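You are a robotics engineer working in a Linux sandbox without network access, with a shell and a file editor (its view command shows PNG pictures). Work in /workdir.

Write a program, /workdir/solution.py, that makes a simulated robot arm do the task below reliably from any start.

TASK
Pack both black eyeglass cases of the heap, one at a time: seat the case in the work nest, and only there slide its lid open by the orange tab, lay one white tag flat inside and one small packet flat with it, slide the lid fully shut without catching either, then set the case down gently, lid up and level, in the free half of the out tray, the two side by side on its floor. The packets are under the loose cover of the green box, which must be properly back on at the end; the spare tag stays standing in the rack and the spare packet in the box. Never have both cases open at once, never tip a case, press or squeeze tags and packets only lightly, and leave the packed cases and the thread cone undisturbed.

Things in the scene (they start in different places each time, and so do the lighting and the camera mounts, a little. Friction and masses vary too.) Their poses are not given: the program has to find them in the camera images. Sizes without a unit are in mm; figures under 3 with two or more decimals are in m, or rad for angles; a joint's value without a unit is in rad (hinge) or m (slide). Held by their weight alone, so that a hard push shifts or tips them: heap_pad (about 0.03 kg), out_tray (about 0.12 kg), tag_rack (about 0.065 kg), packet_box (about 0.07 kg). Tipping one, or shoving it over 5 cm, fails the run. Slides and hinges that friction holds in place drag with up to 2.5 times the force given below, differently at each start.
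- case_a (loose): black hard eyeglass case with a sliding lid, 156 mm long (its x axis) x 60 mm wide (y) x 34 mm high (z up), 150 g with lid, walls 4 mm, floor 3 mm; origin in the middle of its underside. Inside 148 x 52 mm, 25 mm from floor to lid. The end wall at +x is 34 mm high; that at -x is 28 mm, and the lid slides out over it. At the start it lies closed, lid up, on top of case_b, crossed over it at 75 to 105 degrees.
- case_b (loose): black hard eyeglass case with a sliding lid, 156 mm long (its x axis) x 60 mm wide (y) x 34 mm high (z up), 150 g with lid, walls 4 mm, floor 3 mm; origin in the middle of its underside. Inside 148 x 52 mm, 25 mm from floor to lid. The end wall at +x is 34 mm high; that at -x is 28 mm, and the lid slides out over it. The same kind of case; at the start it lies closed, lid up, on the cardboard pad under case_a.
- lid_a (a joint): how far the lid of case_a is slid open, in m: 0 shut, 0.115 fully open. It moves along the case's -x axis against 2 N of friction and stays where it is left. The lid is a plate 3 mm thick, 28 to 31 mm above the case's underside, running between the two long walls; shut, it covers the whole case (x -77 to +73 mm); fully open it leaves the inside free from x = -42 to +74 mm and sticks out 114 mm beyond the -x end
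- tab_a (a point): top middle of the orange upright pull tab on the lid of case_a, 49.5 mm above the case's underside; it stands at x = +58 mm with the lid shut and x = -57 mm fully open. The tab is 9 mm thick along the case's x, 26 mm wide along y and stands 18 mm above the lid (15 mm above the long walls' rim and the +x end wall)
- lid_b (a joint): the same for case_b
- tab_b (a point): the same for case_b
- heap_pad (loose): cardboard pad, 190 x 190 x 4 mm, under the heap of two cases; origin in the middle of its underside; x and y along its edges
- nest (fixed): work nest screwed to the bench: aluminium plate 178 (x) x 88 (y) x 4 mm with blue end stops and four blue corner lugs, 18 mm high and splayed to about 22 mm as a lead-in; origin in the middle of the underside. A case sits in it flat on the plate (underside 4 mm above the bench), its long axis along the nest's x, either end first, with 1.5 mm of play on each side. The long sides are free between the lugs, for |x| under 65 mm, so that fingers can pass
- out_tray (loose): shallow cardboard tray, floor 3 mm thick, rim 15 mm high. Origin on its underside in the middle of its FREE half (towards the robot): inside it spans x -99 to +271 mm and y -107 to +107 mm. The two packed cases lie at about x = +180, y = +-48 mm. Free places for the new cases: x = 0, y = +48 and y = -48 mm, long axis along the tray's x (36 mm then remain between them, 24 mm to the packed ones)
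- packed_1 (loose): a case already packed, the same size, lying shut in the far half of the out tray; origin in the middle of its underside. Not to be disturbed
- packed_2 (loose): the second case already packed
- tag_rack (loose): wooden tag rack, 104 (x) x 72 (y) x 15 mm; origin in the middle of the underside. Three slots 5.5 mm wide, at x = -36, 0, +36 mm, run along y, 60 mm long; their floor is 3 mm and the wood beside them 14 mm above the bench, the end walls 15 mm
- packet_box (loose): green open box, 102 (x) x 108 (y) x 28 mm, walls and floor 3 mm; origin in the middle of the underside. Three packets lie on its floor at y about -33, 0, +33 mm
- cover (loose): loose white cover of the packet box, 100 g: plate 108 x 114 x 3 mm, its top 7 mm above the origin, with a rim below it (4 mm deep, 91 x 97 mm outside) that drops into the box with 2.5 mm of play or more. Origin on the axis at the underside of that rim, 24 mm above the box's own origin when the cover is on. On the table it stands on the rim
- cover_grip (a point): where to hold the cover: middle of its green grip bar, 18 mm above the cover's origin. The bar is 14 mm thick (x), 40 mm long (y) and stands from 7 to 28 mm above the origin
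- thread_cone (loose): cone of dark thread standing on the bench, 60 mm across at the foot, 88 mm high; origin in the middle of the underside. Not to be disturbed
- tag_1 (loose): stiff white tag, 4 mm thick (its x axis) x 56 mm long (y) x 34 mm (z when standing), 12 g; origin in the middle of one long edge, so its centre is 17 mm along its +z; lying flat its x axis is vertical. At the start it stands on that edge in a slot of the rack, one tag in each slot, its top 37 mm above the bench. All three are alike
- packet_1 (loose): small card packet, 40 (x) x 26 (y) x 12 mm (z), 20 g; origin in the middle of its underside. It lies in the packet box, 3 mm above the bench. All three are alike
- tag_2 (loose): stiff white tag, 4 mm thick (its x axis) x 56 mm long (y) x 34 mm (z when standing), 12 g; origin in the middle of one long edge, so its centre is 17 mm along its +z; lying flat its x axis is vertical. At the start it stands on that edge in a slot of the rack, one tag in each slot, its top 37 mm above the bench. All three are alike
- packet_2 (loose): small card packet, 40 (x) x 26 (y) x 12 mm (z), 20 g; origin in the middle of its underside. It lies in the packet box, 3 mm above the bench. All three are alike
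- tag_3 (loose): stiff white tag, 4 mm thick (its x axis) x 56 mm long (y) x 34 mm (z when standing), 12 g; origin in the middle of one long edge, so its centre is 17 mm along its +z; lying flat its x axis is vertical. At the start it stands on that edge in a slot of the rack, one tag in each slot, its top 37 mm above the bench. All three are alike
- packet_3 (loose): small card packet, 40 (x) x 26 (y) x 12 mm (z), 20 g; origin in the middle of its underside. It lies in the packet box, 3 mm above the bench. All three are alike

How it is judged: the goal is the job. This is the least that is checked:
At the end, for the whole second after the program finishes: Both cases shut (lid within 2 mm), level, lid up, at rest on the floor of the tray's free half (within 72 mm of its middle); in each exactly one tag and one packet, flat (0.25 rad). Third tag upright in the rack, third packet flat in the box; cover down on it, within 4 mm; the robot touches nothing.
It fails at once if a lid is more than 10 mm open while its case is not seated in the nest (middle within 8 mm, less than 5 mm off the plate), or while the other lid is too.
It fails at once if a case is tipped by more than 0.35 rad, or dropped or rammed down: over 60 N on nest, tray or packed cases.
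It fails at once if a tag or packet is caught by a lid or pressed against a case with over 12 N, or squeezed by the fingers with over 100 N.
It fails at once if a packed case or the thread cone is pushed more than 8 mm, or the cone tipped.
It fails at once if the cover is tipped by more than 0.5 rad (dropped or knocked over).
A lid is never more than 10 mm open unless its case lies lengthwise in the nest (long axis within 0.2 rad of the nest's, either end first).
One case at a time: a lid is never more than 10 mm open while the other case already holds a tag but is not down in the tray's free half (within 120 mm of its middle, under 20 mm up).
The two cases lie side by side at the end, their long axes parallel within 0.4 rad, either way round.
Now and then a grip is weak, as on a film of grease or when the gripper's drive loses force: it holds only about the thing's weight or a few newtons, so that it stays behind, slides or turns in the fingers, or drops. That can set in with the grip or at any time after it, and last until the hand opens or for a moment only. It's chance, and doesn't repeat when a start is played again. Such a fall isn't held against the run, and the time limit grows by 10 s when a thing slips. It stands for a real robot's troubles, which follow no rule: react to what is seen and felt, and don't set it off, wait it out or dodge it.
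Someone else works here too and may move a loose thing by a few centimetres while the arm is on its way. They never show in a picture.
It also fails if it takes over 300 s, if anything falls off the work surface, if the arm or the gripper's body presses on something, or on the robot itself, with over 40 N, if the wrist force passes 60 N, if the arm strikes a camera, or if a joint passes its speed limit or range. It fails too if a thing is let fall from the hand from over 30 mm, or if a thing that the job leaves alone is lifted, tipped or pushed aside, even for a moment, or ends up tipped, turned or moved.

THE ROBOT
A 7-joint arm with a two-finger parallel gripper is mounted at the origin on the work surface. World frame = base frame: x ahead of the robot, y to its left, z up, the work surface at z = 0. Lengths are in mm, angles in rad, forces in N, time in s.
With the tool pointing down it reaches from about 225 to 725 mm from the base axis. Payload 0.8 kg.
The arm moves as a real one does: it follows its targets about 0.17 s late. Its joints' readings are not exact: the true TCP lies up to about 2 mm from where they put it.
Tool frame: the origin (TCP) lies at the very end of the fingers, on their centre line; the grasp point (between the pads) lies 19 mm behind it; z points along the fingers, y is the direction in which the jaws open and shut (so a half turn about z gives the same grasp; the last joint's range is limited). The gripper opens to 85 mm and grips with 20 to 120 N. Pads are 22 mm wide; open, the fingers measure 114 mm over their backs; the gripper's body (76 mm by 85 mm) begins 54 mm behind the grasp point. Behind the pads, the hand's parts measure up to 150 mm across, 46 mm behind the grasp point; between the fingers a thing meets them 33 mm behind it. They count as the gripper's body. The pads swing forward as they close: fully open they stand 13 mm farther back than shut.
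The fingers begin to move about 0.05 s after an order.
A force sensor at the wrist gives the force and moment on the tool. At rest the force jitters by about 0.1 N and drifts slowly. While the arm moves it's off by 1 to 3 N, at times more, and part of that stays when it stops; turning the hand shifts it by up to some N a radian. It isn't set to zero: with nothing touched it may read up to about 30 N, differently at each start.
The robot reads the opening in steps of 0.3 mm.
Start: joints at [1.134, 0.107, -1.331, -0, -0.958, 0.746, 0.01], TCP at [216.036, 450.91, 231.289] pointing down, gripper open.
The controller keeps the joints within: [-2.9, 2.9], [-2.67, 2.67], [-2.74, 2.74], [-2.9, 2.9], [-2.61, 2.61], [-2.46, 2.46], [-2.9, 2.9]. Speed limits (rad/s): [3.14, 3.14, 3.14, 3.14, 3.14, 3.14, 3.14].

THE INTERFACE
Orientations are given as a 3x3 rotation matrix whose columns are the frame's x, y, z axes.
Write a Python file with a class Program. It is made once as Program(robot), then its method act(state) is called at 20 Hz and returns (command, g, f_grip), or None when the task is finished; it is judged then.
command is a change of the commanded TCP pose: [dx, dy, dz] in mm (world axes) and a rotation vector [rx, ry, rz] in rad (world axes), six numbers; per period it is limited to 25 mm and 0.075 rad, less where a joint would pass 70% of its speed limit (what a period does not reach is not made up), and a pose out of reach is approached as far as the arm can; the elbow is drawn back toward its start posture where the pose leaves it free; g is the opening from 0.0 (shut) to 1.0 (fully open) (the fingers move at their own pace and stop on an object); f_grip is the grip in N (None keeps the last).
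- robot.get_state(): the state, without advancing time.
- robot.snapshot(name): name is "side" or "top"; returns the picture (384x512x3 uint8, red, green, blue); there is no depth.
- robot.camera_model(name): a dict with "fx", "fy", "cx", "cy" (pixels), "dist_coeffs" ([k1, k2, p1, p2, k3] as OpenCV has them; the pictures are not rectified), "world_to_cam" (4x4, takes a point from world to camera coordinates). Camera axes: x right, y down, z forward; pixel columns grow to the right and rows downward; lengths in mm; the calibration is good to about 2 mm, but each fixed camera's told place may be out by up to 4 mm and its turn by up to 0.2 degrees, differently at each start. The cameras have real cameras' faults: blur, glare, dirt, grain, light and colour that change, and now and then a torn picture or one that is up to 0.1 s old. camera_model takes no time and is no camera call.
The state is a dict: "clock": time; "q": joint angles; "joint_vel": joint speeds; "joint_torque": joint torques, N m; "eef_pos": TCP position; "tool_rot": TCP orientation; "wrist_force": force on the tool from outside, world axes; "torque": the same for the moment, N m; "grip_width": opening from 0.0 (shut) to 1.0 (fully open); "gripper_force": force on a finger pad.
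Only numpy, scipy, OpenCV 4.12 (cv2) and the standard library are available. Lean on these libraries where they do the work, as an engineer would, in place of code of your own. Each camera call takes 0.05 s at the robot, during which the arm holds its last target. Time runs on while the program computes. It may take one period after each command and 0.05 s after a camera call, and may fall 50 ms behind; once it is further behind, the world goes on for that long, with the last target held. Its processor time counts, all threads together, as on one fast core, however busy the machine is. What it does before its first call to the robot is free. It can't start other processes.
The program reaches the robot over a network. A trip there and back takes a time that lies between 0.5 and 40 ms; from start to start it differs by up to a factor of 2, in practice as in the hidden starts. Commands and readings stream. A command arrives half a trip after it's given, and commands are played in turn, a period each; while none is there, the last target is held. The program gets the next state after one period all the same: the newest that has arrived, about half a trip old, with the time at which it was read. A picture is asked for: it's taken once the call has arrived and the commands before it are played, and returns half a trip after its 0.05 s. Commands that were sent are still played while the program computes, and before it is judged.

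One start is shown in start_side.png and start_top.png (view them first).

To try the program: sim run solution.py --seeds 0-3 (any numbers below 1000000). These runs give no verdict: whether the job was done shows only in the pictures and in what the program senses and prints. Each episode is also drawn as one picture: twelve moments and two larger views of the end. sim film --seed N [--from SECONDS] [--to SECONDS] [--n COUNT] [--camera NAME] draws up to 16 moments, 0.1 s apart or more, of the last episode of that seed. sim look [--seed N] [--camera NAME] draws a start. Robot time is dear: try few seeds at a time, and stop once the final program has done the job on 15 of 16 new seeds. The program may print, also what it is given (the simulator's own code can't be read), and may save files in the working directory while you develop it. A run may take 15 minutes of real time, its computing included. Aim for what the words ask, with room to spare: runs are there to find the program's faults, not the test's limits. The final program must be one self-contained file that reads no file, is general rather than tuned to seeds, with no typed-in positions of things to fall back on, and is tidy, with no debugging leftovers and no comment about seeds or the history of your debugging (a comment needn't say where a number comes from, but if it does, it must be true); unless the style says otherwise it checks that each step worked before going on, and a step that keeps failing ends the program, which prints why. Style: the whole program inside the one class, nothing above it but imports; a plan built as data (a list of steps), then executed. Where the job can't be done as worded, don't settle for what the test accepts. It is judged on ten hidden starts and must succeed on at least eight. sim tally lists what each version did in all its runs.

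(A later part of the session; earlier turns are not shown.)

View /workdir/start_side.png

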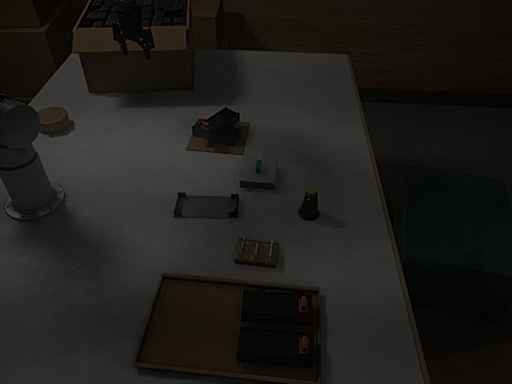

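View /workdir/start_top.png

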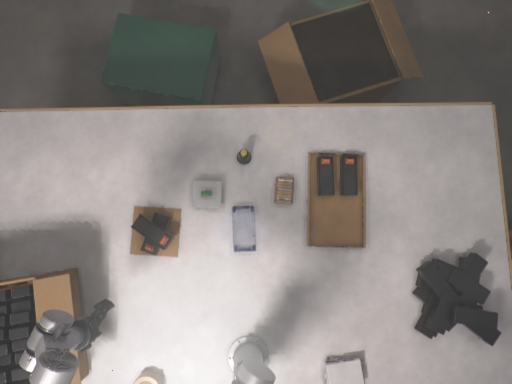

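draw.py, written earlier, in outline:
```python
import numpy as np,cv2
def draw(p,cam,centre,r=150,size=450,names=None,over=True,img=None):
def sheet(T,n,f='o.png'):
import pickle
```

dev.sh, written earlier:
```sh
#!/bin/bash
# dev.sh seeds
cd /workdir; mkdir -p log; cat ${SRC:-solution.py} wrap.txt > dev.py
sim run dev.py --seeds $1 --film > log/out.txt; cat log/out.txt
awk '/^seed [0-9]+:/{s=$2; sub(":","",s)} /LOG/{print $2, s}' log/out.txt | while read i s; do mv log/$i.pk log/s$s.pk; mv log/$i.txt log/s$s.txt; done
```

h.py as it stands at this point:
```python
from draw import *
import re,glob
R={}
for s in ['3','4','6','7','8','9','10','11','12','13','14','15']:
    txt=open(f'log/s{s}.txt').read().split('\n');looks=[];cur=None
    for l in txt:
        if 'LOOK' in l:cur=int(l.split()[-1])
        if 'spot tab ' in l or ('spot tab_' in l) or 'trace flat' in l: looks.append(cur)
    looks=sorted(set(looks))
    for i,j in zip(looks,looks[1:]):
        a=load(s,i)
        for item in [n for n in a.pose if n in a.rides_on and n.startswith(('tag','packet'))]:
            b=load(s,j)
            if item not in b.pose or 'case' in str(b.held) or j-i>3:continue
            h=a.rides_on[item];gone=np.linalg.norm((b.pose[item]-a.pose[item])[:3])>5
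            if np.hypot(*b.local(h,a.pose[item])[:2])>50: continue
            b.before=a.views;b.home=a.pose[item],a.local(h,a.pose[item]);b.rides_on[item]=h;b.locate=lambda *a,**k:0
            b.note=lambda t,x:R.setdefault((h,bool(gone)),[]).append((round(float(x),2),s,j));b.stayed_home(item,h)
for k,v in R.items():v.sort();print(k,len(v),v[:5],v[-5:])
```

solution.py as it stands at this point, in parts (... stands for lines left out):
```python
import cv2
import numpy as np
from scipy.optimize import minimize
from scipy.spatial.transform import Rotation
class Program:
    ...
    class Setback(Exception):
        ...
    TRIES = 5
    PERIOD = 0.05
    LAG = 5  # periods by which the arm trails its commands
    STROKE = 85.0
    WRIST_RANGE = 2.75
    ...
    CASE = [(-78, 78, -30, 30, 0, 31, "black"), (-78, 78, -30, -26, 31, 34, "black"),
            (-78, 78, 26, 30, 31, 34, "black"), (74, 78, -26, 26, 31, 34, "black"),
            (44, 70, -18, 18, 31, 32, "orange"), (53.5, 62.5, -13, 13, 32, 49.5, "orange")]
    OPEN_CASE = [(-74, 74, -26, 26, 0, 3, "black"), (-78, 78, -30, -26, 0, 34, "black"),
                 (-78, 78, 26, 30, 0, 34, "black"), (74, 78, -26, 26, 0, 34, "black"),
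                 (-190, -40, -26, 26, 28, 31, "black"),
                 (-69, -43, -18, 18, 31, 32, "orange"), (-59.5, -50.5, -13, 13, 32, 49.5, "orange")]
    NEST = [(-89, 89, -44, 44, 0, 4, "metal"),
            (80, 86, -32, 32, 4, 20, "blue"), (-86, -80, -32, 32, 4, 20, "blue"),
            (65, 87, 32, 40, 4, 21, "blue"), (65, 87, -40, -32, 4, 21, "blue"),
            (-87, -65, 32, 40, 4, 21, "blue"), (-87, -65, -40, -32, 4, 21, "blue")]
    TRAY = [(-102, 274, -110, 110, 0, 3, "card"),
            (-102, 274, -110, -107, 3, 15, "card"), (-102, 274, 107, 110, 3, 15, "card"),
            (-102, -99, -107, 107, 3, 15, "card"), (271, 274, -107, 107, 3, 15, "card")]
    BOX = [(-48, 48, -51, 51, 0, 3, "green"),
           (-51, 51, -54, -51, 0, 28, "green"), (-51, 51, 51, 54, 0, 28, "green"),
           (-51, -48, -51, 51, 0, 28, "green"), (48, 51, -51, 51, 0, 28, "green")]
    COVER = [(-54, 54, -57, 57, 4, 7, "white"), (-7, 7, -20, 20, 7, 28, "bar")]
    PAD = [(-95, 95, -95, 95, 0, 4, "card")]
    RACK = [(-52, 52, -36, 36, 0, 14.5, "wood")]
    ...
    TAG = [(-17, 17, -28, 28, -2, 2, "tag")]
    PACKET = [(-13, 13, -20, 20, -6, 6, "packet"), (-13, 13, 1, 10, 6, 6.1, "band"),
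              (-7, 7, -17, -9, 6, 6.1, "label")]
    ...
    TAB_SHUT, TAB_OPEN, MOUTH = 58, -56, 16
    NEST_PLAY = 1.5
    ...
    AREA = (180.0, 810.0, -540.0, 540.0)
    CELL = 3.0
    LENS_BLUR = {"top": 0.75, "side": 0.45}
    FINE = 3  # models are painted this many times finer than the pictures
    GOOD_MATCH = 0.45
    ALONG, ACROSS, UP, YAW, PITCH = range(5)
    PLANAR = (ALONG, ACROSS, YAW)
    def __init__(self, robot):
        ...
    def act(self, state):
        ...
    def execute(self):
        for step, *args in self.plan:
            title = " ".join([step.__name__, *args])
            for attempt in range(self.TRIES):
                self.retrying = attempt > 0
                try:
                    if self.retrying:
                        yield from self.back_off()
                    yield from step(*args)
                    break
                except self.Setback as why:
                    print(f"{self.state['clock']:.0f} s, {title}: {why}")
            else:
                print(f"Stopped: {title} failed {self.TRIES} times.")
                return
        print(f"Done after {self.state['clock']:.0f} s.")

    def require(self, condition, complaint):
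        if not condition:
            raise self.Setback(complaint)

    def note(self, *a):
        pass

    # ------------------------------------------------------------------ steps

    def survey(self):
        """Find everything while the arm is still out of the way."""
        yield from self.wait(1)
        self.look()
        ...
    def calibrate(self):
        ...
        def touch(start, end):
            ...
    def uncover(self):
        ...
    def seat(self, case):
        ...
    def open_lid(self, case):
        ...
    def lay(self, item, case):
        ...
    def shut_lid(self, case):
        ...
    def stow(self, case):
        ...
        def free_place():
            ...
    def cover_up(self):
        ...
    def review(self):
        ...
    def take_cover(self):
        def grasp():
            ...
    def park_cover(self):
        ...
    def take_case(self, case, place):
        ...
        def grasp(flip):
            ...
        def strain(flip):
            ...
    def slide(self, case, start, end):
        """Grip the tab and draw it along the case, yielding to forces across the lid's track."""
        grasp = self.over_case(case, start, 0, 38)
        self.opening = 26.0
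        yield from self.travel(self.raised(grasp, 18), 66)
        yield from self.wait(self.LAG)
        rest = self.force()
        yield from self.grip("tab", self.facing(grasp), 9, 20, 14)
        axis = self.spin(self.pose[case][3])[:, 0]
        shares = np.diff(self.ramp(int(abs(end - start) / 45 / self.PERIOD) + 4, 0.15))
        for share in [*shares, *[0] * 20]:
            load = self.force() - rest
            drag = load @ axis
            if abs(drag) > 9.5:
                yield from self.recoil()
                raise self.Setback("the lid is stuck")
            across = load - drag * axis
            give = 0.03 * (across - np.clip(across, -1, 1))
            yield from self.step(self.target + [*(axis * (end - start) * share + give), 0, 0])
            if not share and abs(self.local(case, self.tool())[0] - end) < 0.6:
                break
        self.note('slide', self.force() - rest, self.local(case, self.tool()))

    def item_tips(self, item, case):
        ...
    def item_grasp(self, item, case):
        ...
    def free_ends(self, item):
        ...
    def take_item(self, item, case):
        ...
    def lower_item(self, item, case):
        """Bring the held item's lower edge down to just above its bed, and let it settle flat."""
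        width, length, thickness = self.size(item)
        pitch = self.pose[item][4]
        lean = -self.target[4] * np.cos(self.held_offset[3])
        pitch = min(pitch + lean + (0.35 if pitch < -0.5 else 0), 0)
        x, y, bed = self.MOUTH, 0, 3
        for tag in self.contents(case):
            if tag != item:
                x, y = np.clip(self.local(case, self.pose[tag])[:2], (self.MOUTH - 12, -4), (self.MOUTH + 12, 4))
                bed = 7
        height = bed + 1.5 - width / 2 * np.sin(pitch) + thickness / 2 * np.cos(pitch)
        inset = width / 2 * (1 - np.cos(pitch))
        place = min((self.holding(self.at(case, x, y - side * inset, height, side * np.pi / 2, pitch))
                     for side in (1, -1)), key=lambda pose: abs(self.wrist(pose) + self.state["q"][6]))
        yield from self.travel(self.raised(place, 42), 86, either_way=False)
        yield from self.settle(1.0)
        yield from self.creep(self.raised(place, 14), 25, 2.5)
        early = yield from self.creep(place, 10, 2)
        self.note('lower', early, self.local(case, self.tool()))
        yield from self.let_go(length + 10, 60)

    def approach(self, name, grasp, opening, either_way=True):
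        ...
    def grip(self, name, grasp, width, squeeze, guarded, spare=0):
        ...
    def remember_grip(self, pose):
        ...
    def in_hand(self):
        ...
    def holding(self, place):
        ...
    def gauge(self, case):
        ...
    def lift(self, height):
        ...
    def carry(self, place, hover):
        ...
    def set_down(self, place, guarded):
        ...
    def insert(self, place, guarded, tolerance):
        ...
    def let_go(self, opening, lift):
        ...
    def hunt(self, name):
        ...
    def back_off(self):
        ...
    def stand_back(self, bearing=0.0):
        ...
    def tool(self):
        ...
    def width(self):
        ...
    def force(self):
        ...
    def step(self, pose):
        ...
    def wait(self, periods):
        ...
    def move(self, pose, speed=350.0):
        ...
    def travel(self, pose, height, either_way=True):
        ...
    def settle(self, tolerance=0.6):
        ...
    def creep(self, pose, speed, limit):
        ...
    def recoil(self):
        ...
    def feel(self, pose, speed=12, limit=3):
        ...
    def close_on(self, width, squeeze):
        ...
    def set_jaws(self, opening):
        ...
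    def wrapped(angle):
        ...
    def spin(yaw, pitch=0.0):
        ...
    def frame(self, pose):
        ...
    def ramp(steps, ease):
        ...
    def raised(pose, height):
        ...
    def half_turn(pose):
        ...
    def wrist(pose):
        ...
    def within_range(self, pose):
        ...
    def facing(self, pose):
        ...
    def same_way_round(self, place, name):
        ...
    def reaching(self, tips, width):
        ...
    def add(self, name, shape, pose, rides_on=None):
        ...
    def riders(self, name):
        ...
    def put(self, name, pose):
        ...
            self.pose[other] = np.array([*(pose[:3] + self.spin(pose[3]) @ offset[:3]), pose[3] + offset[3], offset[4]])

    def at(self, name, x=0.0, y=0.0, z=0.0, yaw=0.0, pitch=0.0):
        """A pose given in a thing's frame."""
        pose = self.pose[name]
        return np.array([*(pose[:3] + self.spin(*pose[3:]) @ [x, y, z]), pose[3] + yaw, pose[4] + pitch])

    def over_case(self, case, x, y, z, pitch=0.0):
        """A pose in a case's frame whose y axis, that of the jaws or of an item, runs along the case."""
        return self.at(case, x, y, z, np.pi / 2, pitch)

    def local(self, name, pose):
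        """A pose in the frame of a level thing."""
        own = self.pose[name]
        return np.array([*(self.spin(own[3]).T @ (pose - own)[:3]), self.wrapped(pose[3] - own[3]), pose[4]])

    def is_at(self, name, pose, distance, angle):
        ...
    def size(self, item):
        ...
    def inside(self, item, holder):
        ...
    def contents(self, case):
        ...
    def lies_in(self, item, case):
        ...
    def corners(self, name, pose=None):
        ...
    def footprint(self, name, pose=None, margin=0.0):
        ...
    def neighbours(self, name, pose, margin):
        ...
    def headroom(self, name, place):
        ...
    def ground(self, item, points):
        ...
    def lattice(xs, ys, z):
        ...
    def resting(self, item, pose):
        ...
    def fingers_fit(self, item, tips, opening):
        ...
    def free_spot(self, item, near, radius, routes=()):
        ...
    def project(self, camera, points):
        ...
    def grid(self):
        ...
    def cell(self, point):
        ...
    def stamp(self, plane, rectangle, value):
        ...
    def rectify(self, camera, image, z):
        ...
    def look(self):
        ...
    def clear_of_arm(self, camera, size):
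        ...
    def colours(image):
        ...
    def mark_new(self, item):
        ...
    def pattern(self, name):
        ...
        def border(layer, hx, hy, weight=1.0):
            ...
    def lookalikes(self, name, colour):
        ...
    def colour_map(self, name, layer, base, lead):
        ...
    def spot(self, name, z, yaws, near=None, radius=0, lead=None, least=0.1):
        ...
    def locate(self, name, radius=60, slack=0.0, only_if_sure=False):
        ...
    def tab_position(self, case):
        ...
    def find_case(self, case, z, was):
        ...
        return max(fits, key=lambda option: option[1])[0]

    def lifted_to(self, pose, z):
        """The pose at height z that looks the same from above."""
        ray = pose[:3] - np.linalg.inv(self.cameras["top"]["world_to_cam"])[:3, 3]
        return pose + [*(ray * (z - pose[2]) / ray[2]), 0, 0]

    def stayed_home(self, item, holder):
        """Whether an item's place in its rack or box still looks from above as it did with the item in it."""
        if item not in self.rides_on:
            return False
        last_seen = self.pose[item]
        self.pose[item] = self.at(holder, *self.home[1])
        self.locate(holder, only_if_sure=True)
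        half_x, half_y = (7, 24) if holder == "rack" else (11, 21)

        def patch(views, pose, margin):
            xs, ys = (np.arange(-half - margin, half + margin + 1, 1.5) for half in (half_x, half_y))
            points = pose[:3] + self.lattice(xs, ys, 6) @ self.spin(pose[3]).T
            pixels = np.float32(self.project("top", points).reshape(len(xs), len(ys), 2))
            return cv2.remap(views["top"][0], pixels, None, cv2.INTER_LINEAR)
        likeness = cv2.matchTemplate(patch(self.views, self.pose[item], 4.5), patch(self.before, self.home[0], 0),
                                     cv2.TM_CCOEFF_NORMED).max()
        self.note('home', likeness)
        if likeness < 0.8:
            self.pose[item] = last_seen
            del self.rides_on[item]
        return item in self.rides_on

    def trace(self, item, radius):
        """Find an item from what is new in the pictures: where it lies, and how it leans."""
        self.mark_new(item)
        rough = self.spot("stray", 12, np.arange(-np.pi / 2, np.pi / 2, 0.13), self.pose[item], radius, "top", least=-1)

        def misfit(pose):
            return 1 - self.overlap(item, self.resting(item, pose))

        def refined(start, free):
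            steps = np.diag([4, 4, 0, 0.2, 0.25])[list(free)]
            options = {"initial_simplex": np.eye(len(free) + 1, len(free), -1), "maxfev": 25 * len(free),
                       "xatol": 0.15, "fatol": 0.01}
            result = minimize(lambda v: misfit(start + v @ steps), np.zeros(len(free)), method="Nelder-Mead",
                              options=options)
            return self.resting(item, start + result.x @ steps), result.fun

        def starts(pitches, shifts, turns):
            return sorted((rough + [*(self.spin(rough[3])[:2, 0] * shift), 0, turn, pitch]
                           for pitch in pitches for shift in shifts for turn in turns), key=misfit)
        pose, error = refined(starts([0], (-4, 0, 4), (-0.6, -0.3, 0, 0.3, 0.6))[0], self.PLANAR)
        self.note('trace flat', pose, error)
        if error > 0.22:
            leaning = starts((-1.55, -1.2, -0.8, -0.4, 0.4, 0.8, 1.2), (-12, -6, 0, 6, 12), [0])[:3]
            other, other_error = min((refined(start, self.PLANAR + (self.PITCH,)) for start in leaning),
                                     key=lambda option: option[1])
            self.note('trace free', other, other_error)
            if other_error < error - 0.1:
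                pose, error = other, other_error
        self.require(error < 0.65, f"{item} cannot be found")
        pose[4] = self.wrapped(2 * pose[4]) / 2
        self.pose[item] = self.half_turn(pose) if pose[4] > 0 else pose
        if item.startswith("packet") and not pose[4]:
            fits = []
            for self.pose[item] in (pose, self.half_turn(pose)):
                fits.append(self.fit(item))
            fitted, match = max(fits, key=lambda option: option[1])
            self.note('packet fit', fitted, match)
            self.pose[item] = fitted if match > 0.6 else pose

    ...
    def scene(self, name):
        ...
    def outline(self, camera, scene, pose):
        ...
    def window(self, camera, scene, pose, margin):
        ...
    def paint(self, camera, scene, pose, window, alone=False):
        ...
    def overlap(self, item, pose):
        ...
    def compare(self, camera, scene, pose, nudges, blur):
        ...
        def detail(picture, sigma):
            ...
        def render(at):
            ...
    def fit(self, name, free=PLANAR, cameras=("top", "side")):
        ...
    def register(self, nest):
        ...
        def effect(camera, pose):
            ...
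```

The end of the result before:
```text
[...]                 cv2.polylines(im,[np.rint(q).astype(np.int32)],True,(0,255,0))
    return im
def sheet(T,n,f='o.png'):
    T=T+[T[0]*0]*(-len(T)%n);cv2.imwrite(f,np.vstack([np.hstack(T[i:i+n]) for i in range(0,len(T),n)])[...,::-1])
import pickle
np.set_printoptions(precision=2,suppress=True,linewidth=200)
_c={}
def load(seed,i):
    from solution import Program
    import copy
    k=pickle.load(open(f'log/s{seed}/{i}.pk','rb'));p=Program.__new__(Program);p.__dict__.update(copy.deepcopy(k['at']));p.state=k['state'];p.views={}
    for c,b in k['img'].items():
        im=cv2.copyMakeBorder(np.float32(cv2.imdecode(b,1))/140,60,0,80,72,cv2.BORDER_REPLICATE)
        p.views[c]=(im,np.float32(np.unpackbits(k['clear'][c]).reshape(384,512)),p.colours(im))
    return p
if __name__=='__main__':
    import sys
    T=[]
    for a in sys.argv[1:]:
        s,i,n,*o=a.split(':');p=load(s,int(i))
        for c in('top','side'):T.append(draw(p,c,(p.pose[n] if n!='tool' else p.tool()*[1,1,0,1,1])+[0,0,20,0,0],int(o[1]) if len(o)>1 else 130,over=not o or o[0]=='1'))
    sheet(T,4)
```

```bash
cd /workdir && sed -n 1121,1138p solution.py; cat > h2.py <<'E'
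from draw import *
T=[];rows=[]
for s in ['6','7','8','9','10','11','12','13']:
    txt=open(f'log/s{s}.txt').read().split('\n');looks=[];cur=None
    for l in txt:
        if 'LOOK' in l:cur=int(l.split()[-1])
        if 'spot tab ' in l or ('spot tab_' in l) or 'trace flat' in l: looks.append(cur)
    looks=sorted(set(looks))
    for i in looks[:2]:
        a=load(s,i)
        for c in('top','side'):T.append(draw(a,c,a.pose['rack']+[0,0,15,0,0],75,200,over=False))
sheet(T,8)
E
python3 h2.py
```

View /workdir/o.png

```text
        return item in self.rides_on

    def trace(self, item, radius):
        """Find an item from what is new in the pictures: where it lies, and how it leans."""
        self.mark_new(item)
        rough = self.spot("stray", 12, np.arange(-np.pi / 2, np.pi / 2, 0.13), self.pose[item], radius, "top", least=-1)

        def misfit(pose):
            return 1 - self.overlap(item, self.resting(item, pose))

        def refined(start, free):
            steps = np.diag([4, 4, 0, 0.2, 0.25])[list(free)]
            options = {"initial_simplex": np.eye(len(free) + 1, len(free), -1), "maxfev": 25 * len(free),
                       "xatol": 0.15, "fatol": 0.01}
            result = minimize(lambda v: misfit(start + v @ steps), np.zeros(len(free)), method="Nelder-Mead",
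                              options=options)
            return self.resting(item, start + result.x @ steps), result.fun
```

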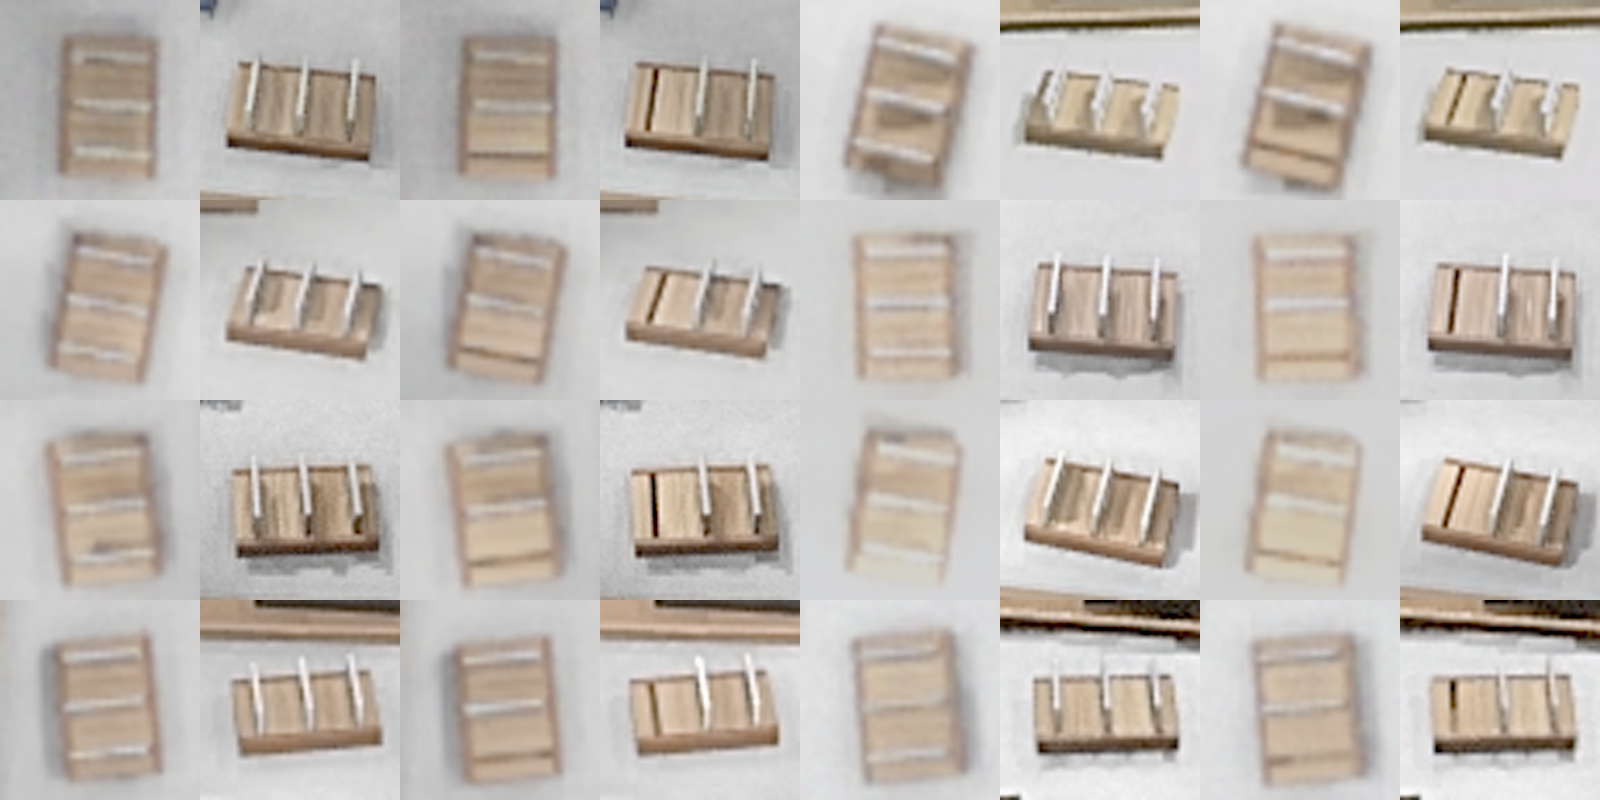

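```bash
cd /workdir && python3 - <<'E'
s=open('solution.py').read()
a=s.index('    def stayed_home(');b=s.index('    def trace(')
new='''    def stayed_home(self, item, holder):
        """Whether an item's place in its rack or box still looks as it did with the item in it."""
        if item not in self.rides_on:
            return False
        last_seen = self.pose[item]
        self.pose[item] = self.at(holder, *self.home[1])
        self.locate(holder, only_if_sure=True)

        def patch(views, camera, pose, half_x, half_y, z):
            xs, ys = (np.arange(-half, half + 1, 1.5) for half in (half_x, half_y))
            points = pose[:3] + self.lattice(xs, ys, z) @ self.spin(pose[3]).T
            pixels = np.float32(self.project(camera, points).reshape(len(xs), len(ys), 2))
            return cv2.remap(views[camera][0], pixels, None, cv2.INTER_LINEAR)

        def white_edge(views, pose):
            stripes = [patch(views, camera, pose, 12, 15, 17)[..., 2].mean(1) for camera in views]
            return sum(stripe[5:-5].max() - max(stripe[:5].min(), stripe[-5:].min()) for stripe in stripes)
        if holder == "rack":
            likeness = white_edge(self.views, self.pose[item]) / white_edge(self.before, self.home[0])
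        else:
            likeness = cv2.matchTemplate(patch(self.views, "top", self.pose[item], 15.5, 25.5, 6),
                                         patch(self.before, "top", self.home[0], 11, 21, 6),
                                         cv2.TM_CCOEFF_NORMED).max()
        self.note('home', likeness)
        if likeness < 0.75:
            self.pose[item] = last_seen
            del self.rides_on[item]
        return item in self.rides_on

'''
open('solution.py','w').write(s[:a]+new+s[b:])
E
python3 h.py
```

```text
('rack', True) 24 [(0.05, '15', 8), (0.06, '3', 19), (0.07, '12', 21), (0.07, '15', 23), (0.07, '4', 23)] [(0.21, '8', 19), (0.28, '7', 8), (0.29, '3', 8), (0.3, '13', 19), (3.91, '4', 24)]
('rack', False) 99 [(0.63, '4', 25), (0.71, '4', 24), (0.72, '13', 8), (0.83, '11', 19), (0.83, '6', 8)] [(1.15, '7', 8), (1.17, '11', 21), (1.18, '12', 8), (1.29, '4', 26), (1.32, '13', 19)]
('box', False) 126 [(0.21, '14', 13), (0.4, '14', 11), (0.69, '14', 15), (0.91, '11', 8), (0.96, '11', 8)] [(1.0, '7', 21), (1.0, '7', 21), (1.0, '7', 23), (1.0, '8', 19), (1.0, '8', 19)]
('box', True) 25 [(0.1, '9', 21), (0.12, '13', 10), (0.16, '9', 10), (0.17, '3', 21), (0.22, '13', 21)] [(0.46, '15', 12), (0.5, '8', 10), (0.56, '14', 11), (0.92, '14', 10), (0.98, '15', 10)]
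```

```bash
cd /workdir && python3 - <<'E'
s=open('solution.py').read()
a=s.index('    def stayed_home(');b=s.index('    def trace(')
new='''    def patch(self, views, camera, pose, half_x, half_y, z):
        """What a camera shows of a level rectangle z above a pose."""
        xs, ys = (np.arange(-half, half + 1, 1.5) for half in (half_x, half_y))
        points = pose[:3] + self.lattice(xs, ys, z) @ self.spin(pose[3]).T
        pixels = np.float32(self.project(camera, points).reshape(len(xs), len(ys), 2))
        return cv2.remap(views[camera][0], pixels, None, cv2.INTER_LINEAR)

    def white_edge(self, views, pose):
        """How much the upper edge of a tag standing at pose shows against the wood on both sides."""
        profiles = [self.patch(views, camera, pose, 12, 15, 17)[..., 2].mean(1) for camera in views]
        return sum(blue[5:-5].max() - max(blue[:5].min(), blue[-5:].min()) for blue in profiles)

    def stayed_home(self, item, holder):
        """Whether an item's place in its rack or box still looks as it did with the item in it."""
        last_seen = self.pose[item]
        self.add(item, self.shape[item], self.at(holder, *self.home[1]), holder)
        self.locate(holder, only_if_sure=True)
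        if holder == "rack":
            there = self.white_edge(self.views, self.pose[item]) > 0.5 * self.white_edge(self.before, self.home[0])
        else:
            there = cv2.matchTemplate(self.patch(self.views, "top", self.pose[item], 15.5, 25.5, 6),
                                      self.patch(self.before, "top", self.home[0], 11, 21, 6),
                                      cv2.TM_CCOEFF_NORMED).max() > 0.78
        self.note('home', there)
        if not there:
            self.pose[item] = last_seen
            del self.rides_on[item]
        return there

'''
open('solution.py','w').write(s[:a]+new+s[b:])
E
echo "{'tag_1':[0.3],'packet_2':[0.95],'tag_2':[4.6]}" > inject.txt; ./dev.sh 14-14; grep -n -A14 INJECT log/s14.txt | cut -c1-170
```

```text
seed 14: ran (214.59 s, 3.89 s of it while the program computed)
  peaks (forces smoothed over 0.04 s; joint_speed as a share of its limit): {'wrist_N': 9.25, 'joint_speed': 0.51}
  printed:
    73 s, lay packet_2 case_a: packet_2 slipped out of the fingers
    153 s, lay tag_2 case_b: tag_2 slipped out of the fingers
    Done after 213 s.
    LOG 60229
seed 14 drawn, picture: /workdir/pics/film_42_14.png
1 run
52:55.4 INJECT tag_1 [592.29 163.79  22.42   0.2   -0.7 ]
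53-63.3 lower False [15.89 -1.53 13.43 -1.57  0.35]
54-66.4 LOOK 8
55-66.4 spot stray 1.29 [491.5   -5.82  12.     1.42   0.  ]
56-66.4 trace flat [490.93  -6.32   9.     1.46   0.  ] 0.01
57-66.4 spot box 0.76 [ 641.93 -141.41    0.      0.07    0.  ]
58-66.4 locate box [-0.24  0.05  0.    0.    0.  ] 0.68
59-66.4 spot packet_2 0.23 [ 643.12 -137.79    9.      1.57    0.  ]
60-66.4 locate packet_2 [ 0.25 -0.08  0.   -0.    0.  ] 0.83
61-69.2 LOOK 9
62-69.2 spot box 0.65 [ 642.15 -144.56    0.      0.15    0.  ]
63-69.2 locate box [-0.18  0.47  0.   -0.    0.  ] 0.66
64-69.2 approach box [0. 0. 0. 0. 0.]
65-72.0 grip 39.14 20.35 [-0.01 -0.03  0.07 -0.    0.  ]
66:72.9 INJECT packet_2 [ 642.4  -140.66   20.27   -1.49    0.  ]
67-76.8 LOOK 10
68-76.8 spot box 0.76 [ 641.69 -141.37    0.      0.07    0.  ]
69-76.8 locate box [ 0.01 -0.06  0.    0.    0.  ] 0.65
70-76.8 home True
71-76.8 spot box 0.76 [ 641.7  -141.42    0.      0.07    0.  ]
72-76.8 locate box [-0.    0.01  0.    0.    0.  ] 0.65
73-76.8 spot packet_2 0.24 [ 645.9  -137.49    9.      1.72    0.  ]
74-76.8 locate packet_2 [ 2.59 -1.09  0.    0.    0.  ] 0.82
75-79.3 LOOK 11
76-79.3 spot box 0.67 [ 641.92 -144.41    0.      0.07    0.  ]
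77-79.3 locate box [-0.41  0.64  0.   -0.01  0.  ] 0.65
78-79.3 approach box [0. 0. 0. 0. 0.]
79-82.1 grip 39.14 20.33 [ 0.05 -0.05  0.09 -0.    0.  ]
80-88.2 lower False [15.06  3.94  9.88 -1.57  0.  ]
--
124:153.1 INJECT tag_2 [491.66 -11.92  86.08  -1.67   0.35]
125-156.4 LOOK 21
126-156.4 spot rack 0.72 [624.15 174.32   0.     0.19   0.  ]
127-156.4 locate rack [-0.84  1.92  0.    0.01  0.  ] 0.47
128-156.4 home False
129-156.4 spot stray 1.18 [489.32 -14.22  12.     1.29   0.  ]
130-156.4 trace flat [489.79 -13.8    9.     1.36   0.  ] 0.01
131-156.4 spot box 0.78 [ 641.7  -141.42    0.      0.07    0.  ]
132-156.4 locate box [-0.83  0.18  0.    0.    0.  ] 0.67
133-156.4 spot packet_3 0.25 [ 640.98 -112.8     9.      1.65    0.  ]
134-156.4 locate packet_3 [0.38 0.12 0.   0.01 0.  ] 0.84
135-159.3 LOOK 22
136-159.3 spot box 0.84 [ 640.87 -141.25    0.      0.07    0.  ]
137-159.3 locate box [-0.19  0.19  0.    0.    0.  ] 0.64
138-159.3 approach box [0. 0. 0. 0. 0.]
```

View /workdir/pics/film_42_14.png

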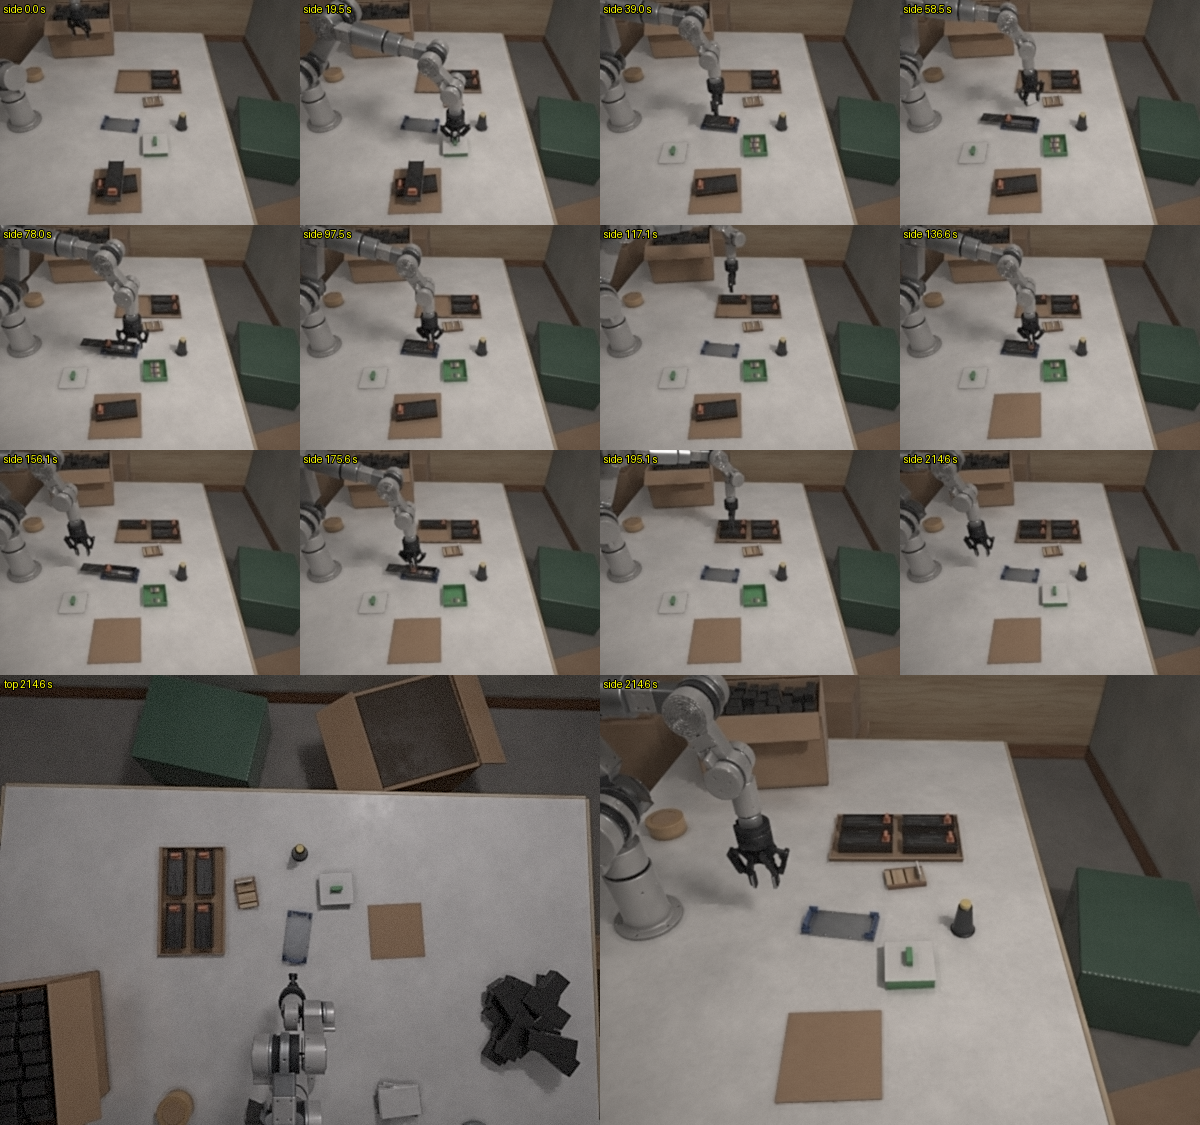

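```bash
cd /workdir && echo '{}' > inject.txt && cp solution.py noted.py && cat > strip.py <<'E'
import re
s=open('noted.py').read()
s=s.replace("    def note(self, *a):\n        pass\n\n","")
s=re.sub(r"(?m)^ *self\.note\(.*\)\n","",s)
s=s.replace("        early = yield from","        yield from")
open('solution.py','w').write(s)
E
python3 - <<'E'
s=open('/workdir/noted.py').read()
s=s.replace('''    def over_case(self, case, x, y, z, pitch=0.0):
        """A pose in a case's frame whose y axis, that of the jaws or of an item, runs along the case."""
        return self.at(case, x, y, z, np.pi / 2, pitch)

''','')
s=s.replace("self.over_case(case, start, 0, 38)","self.at(case, start, 0, 38, np.pi / 2)")
assert 'over_case' not in s
open('/workdir/noted.py','w').write(s)
E
python3 strip.py; python3 -m pyflakes solution.py 2>&1|head; awk 'length>120{print FILENAME":"FNR": "length}' solution.py; grep -n "note\|seed" solution.py; wc -l solution.py
python3 - <<'E'
import ast,re
s=open('/workdir/solution.py').read();t=ast.parse(s)
for f in ast.walk(t):
    if isinstance(f,ast.FunctionDef):
        if len(re.findall(r'\b'+f.name+r'\b',s))<2:print('unused fn',f.name)
        st={n.id for n in ast.walk(f) if isinstance(n,ast.Name) and isinstance(n.ctx,ast.Store)}|{a.arg for a in f.args.args}
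        ld={n.id for n in ast.walk(f) if isinstance(n,ast.Name) and isinstance(n.ctx,ast.Load)}
        if st-ld-{'_','self'}:print(f.name,st-ld)
for n in set(re.findall(r'\b[A-Z_]{3,}\b',s)):
    if len(re.findall(r'\b'+n+r'\b',s))<2 and 'cv2.'+n not in s:print(n)
E
```

```text
1298 solution.py
unused fn __init__
unused fn act
```

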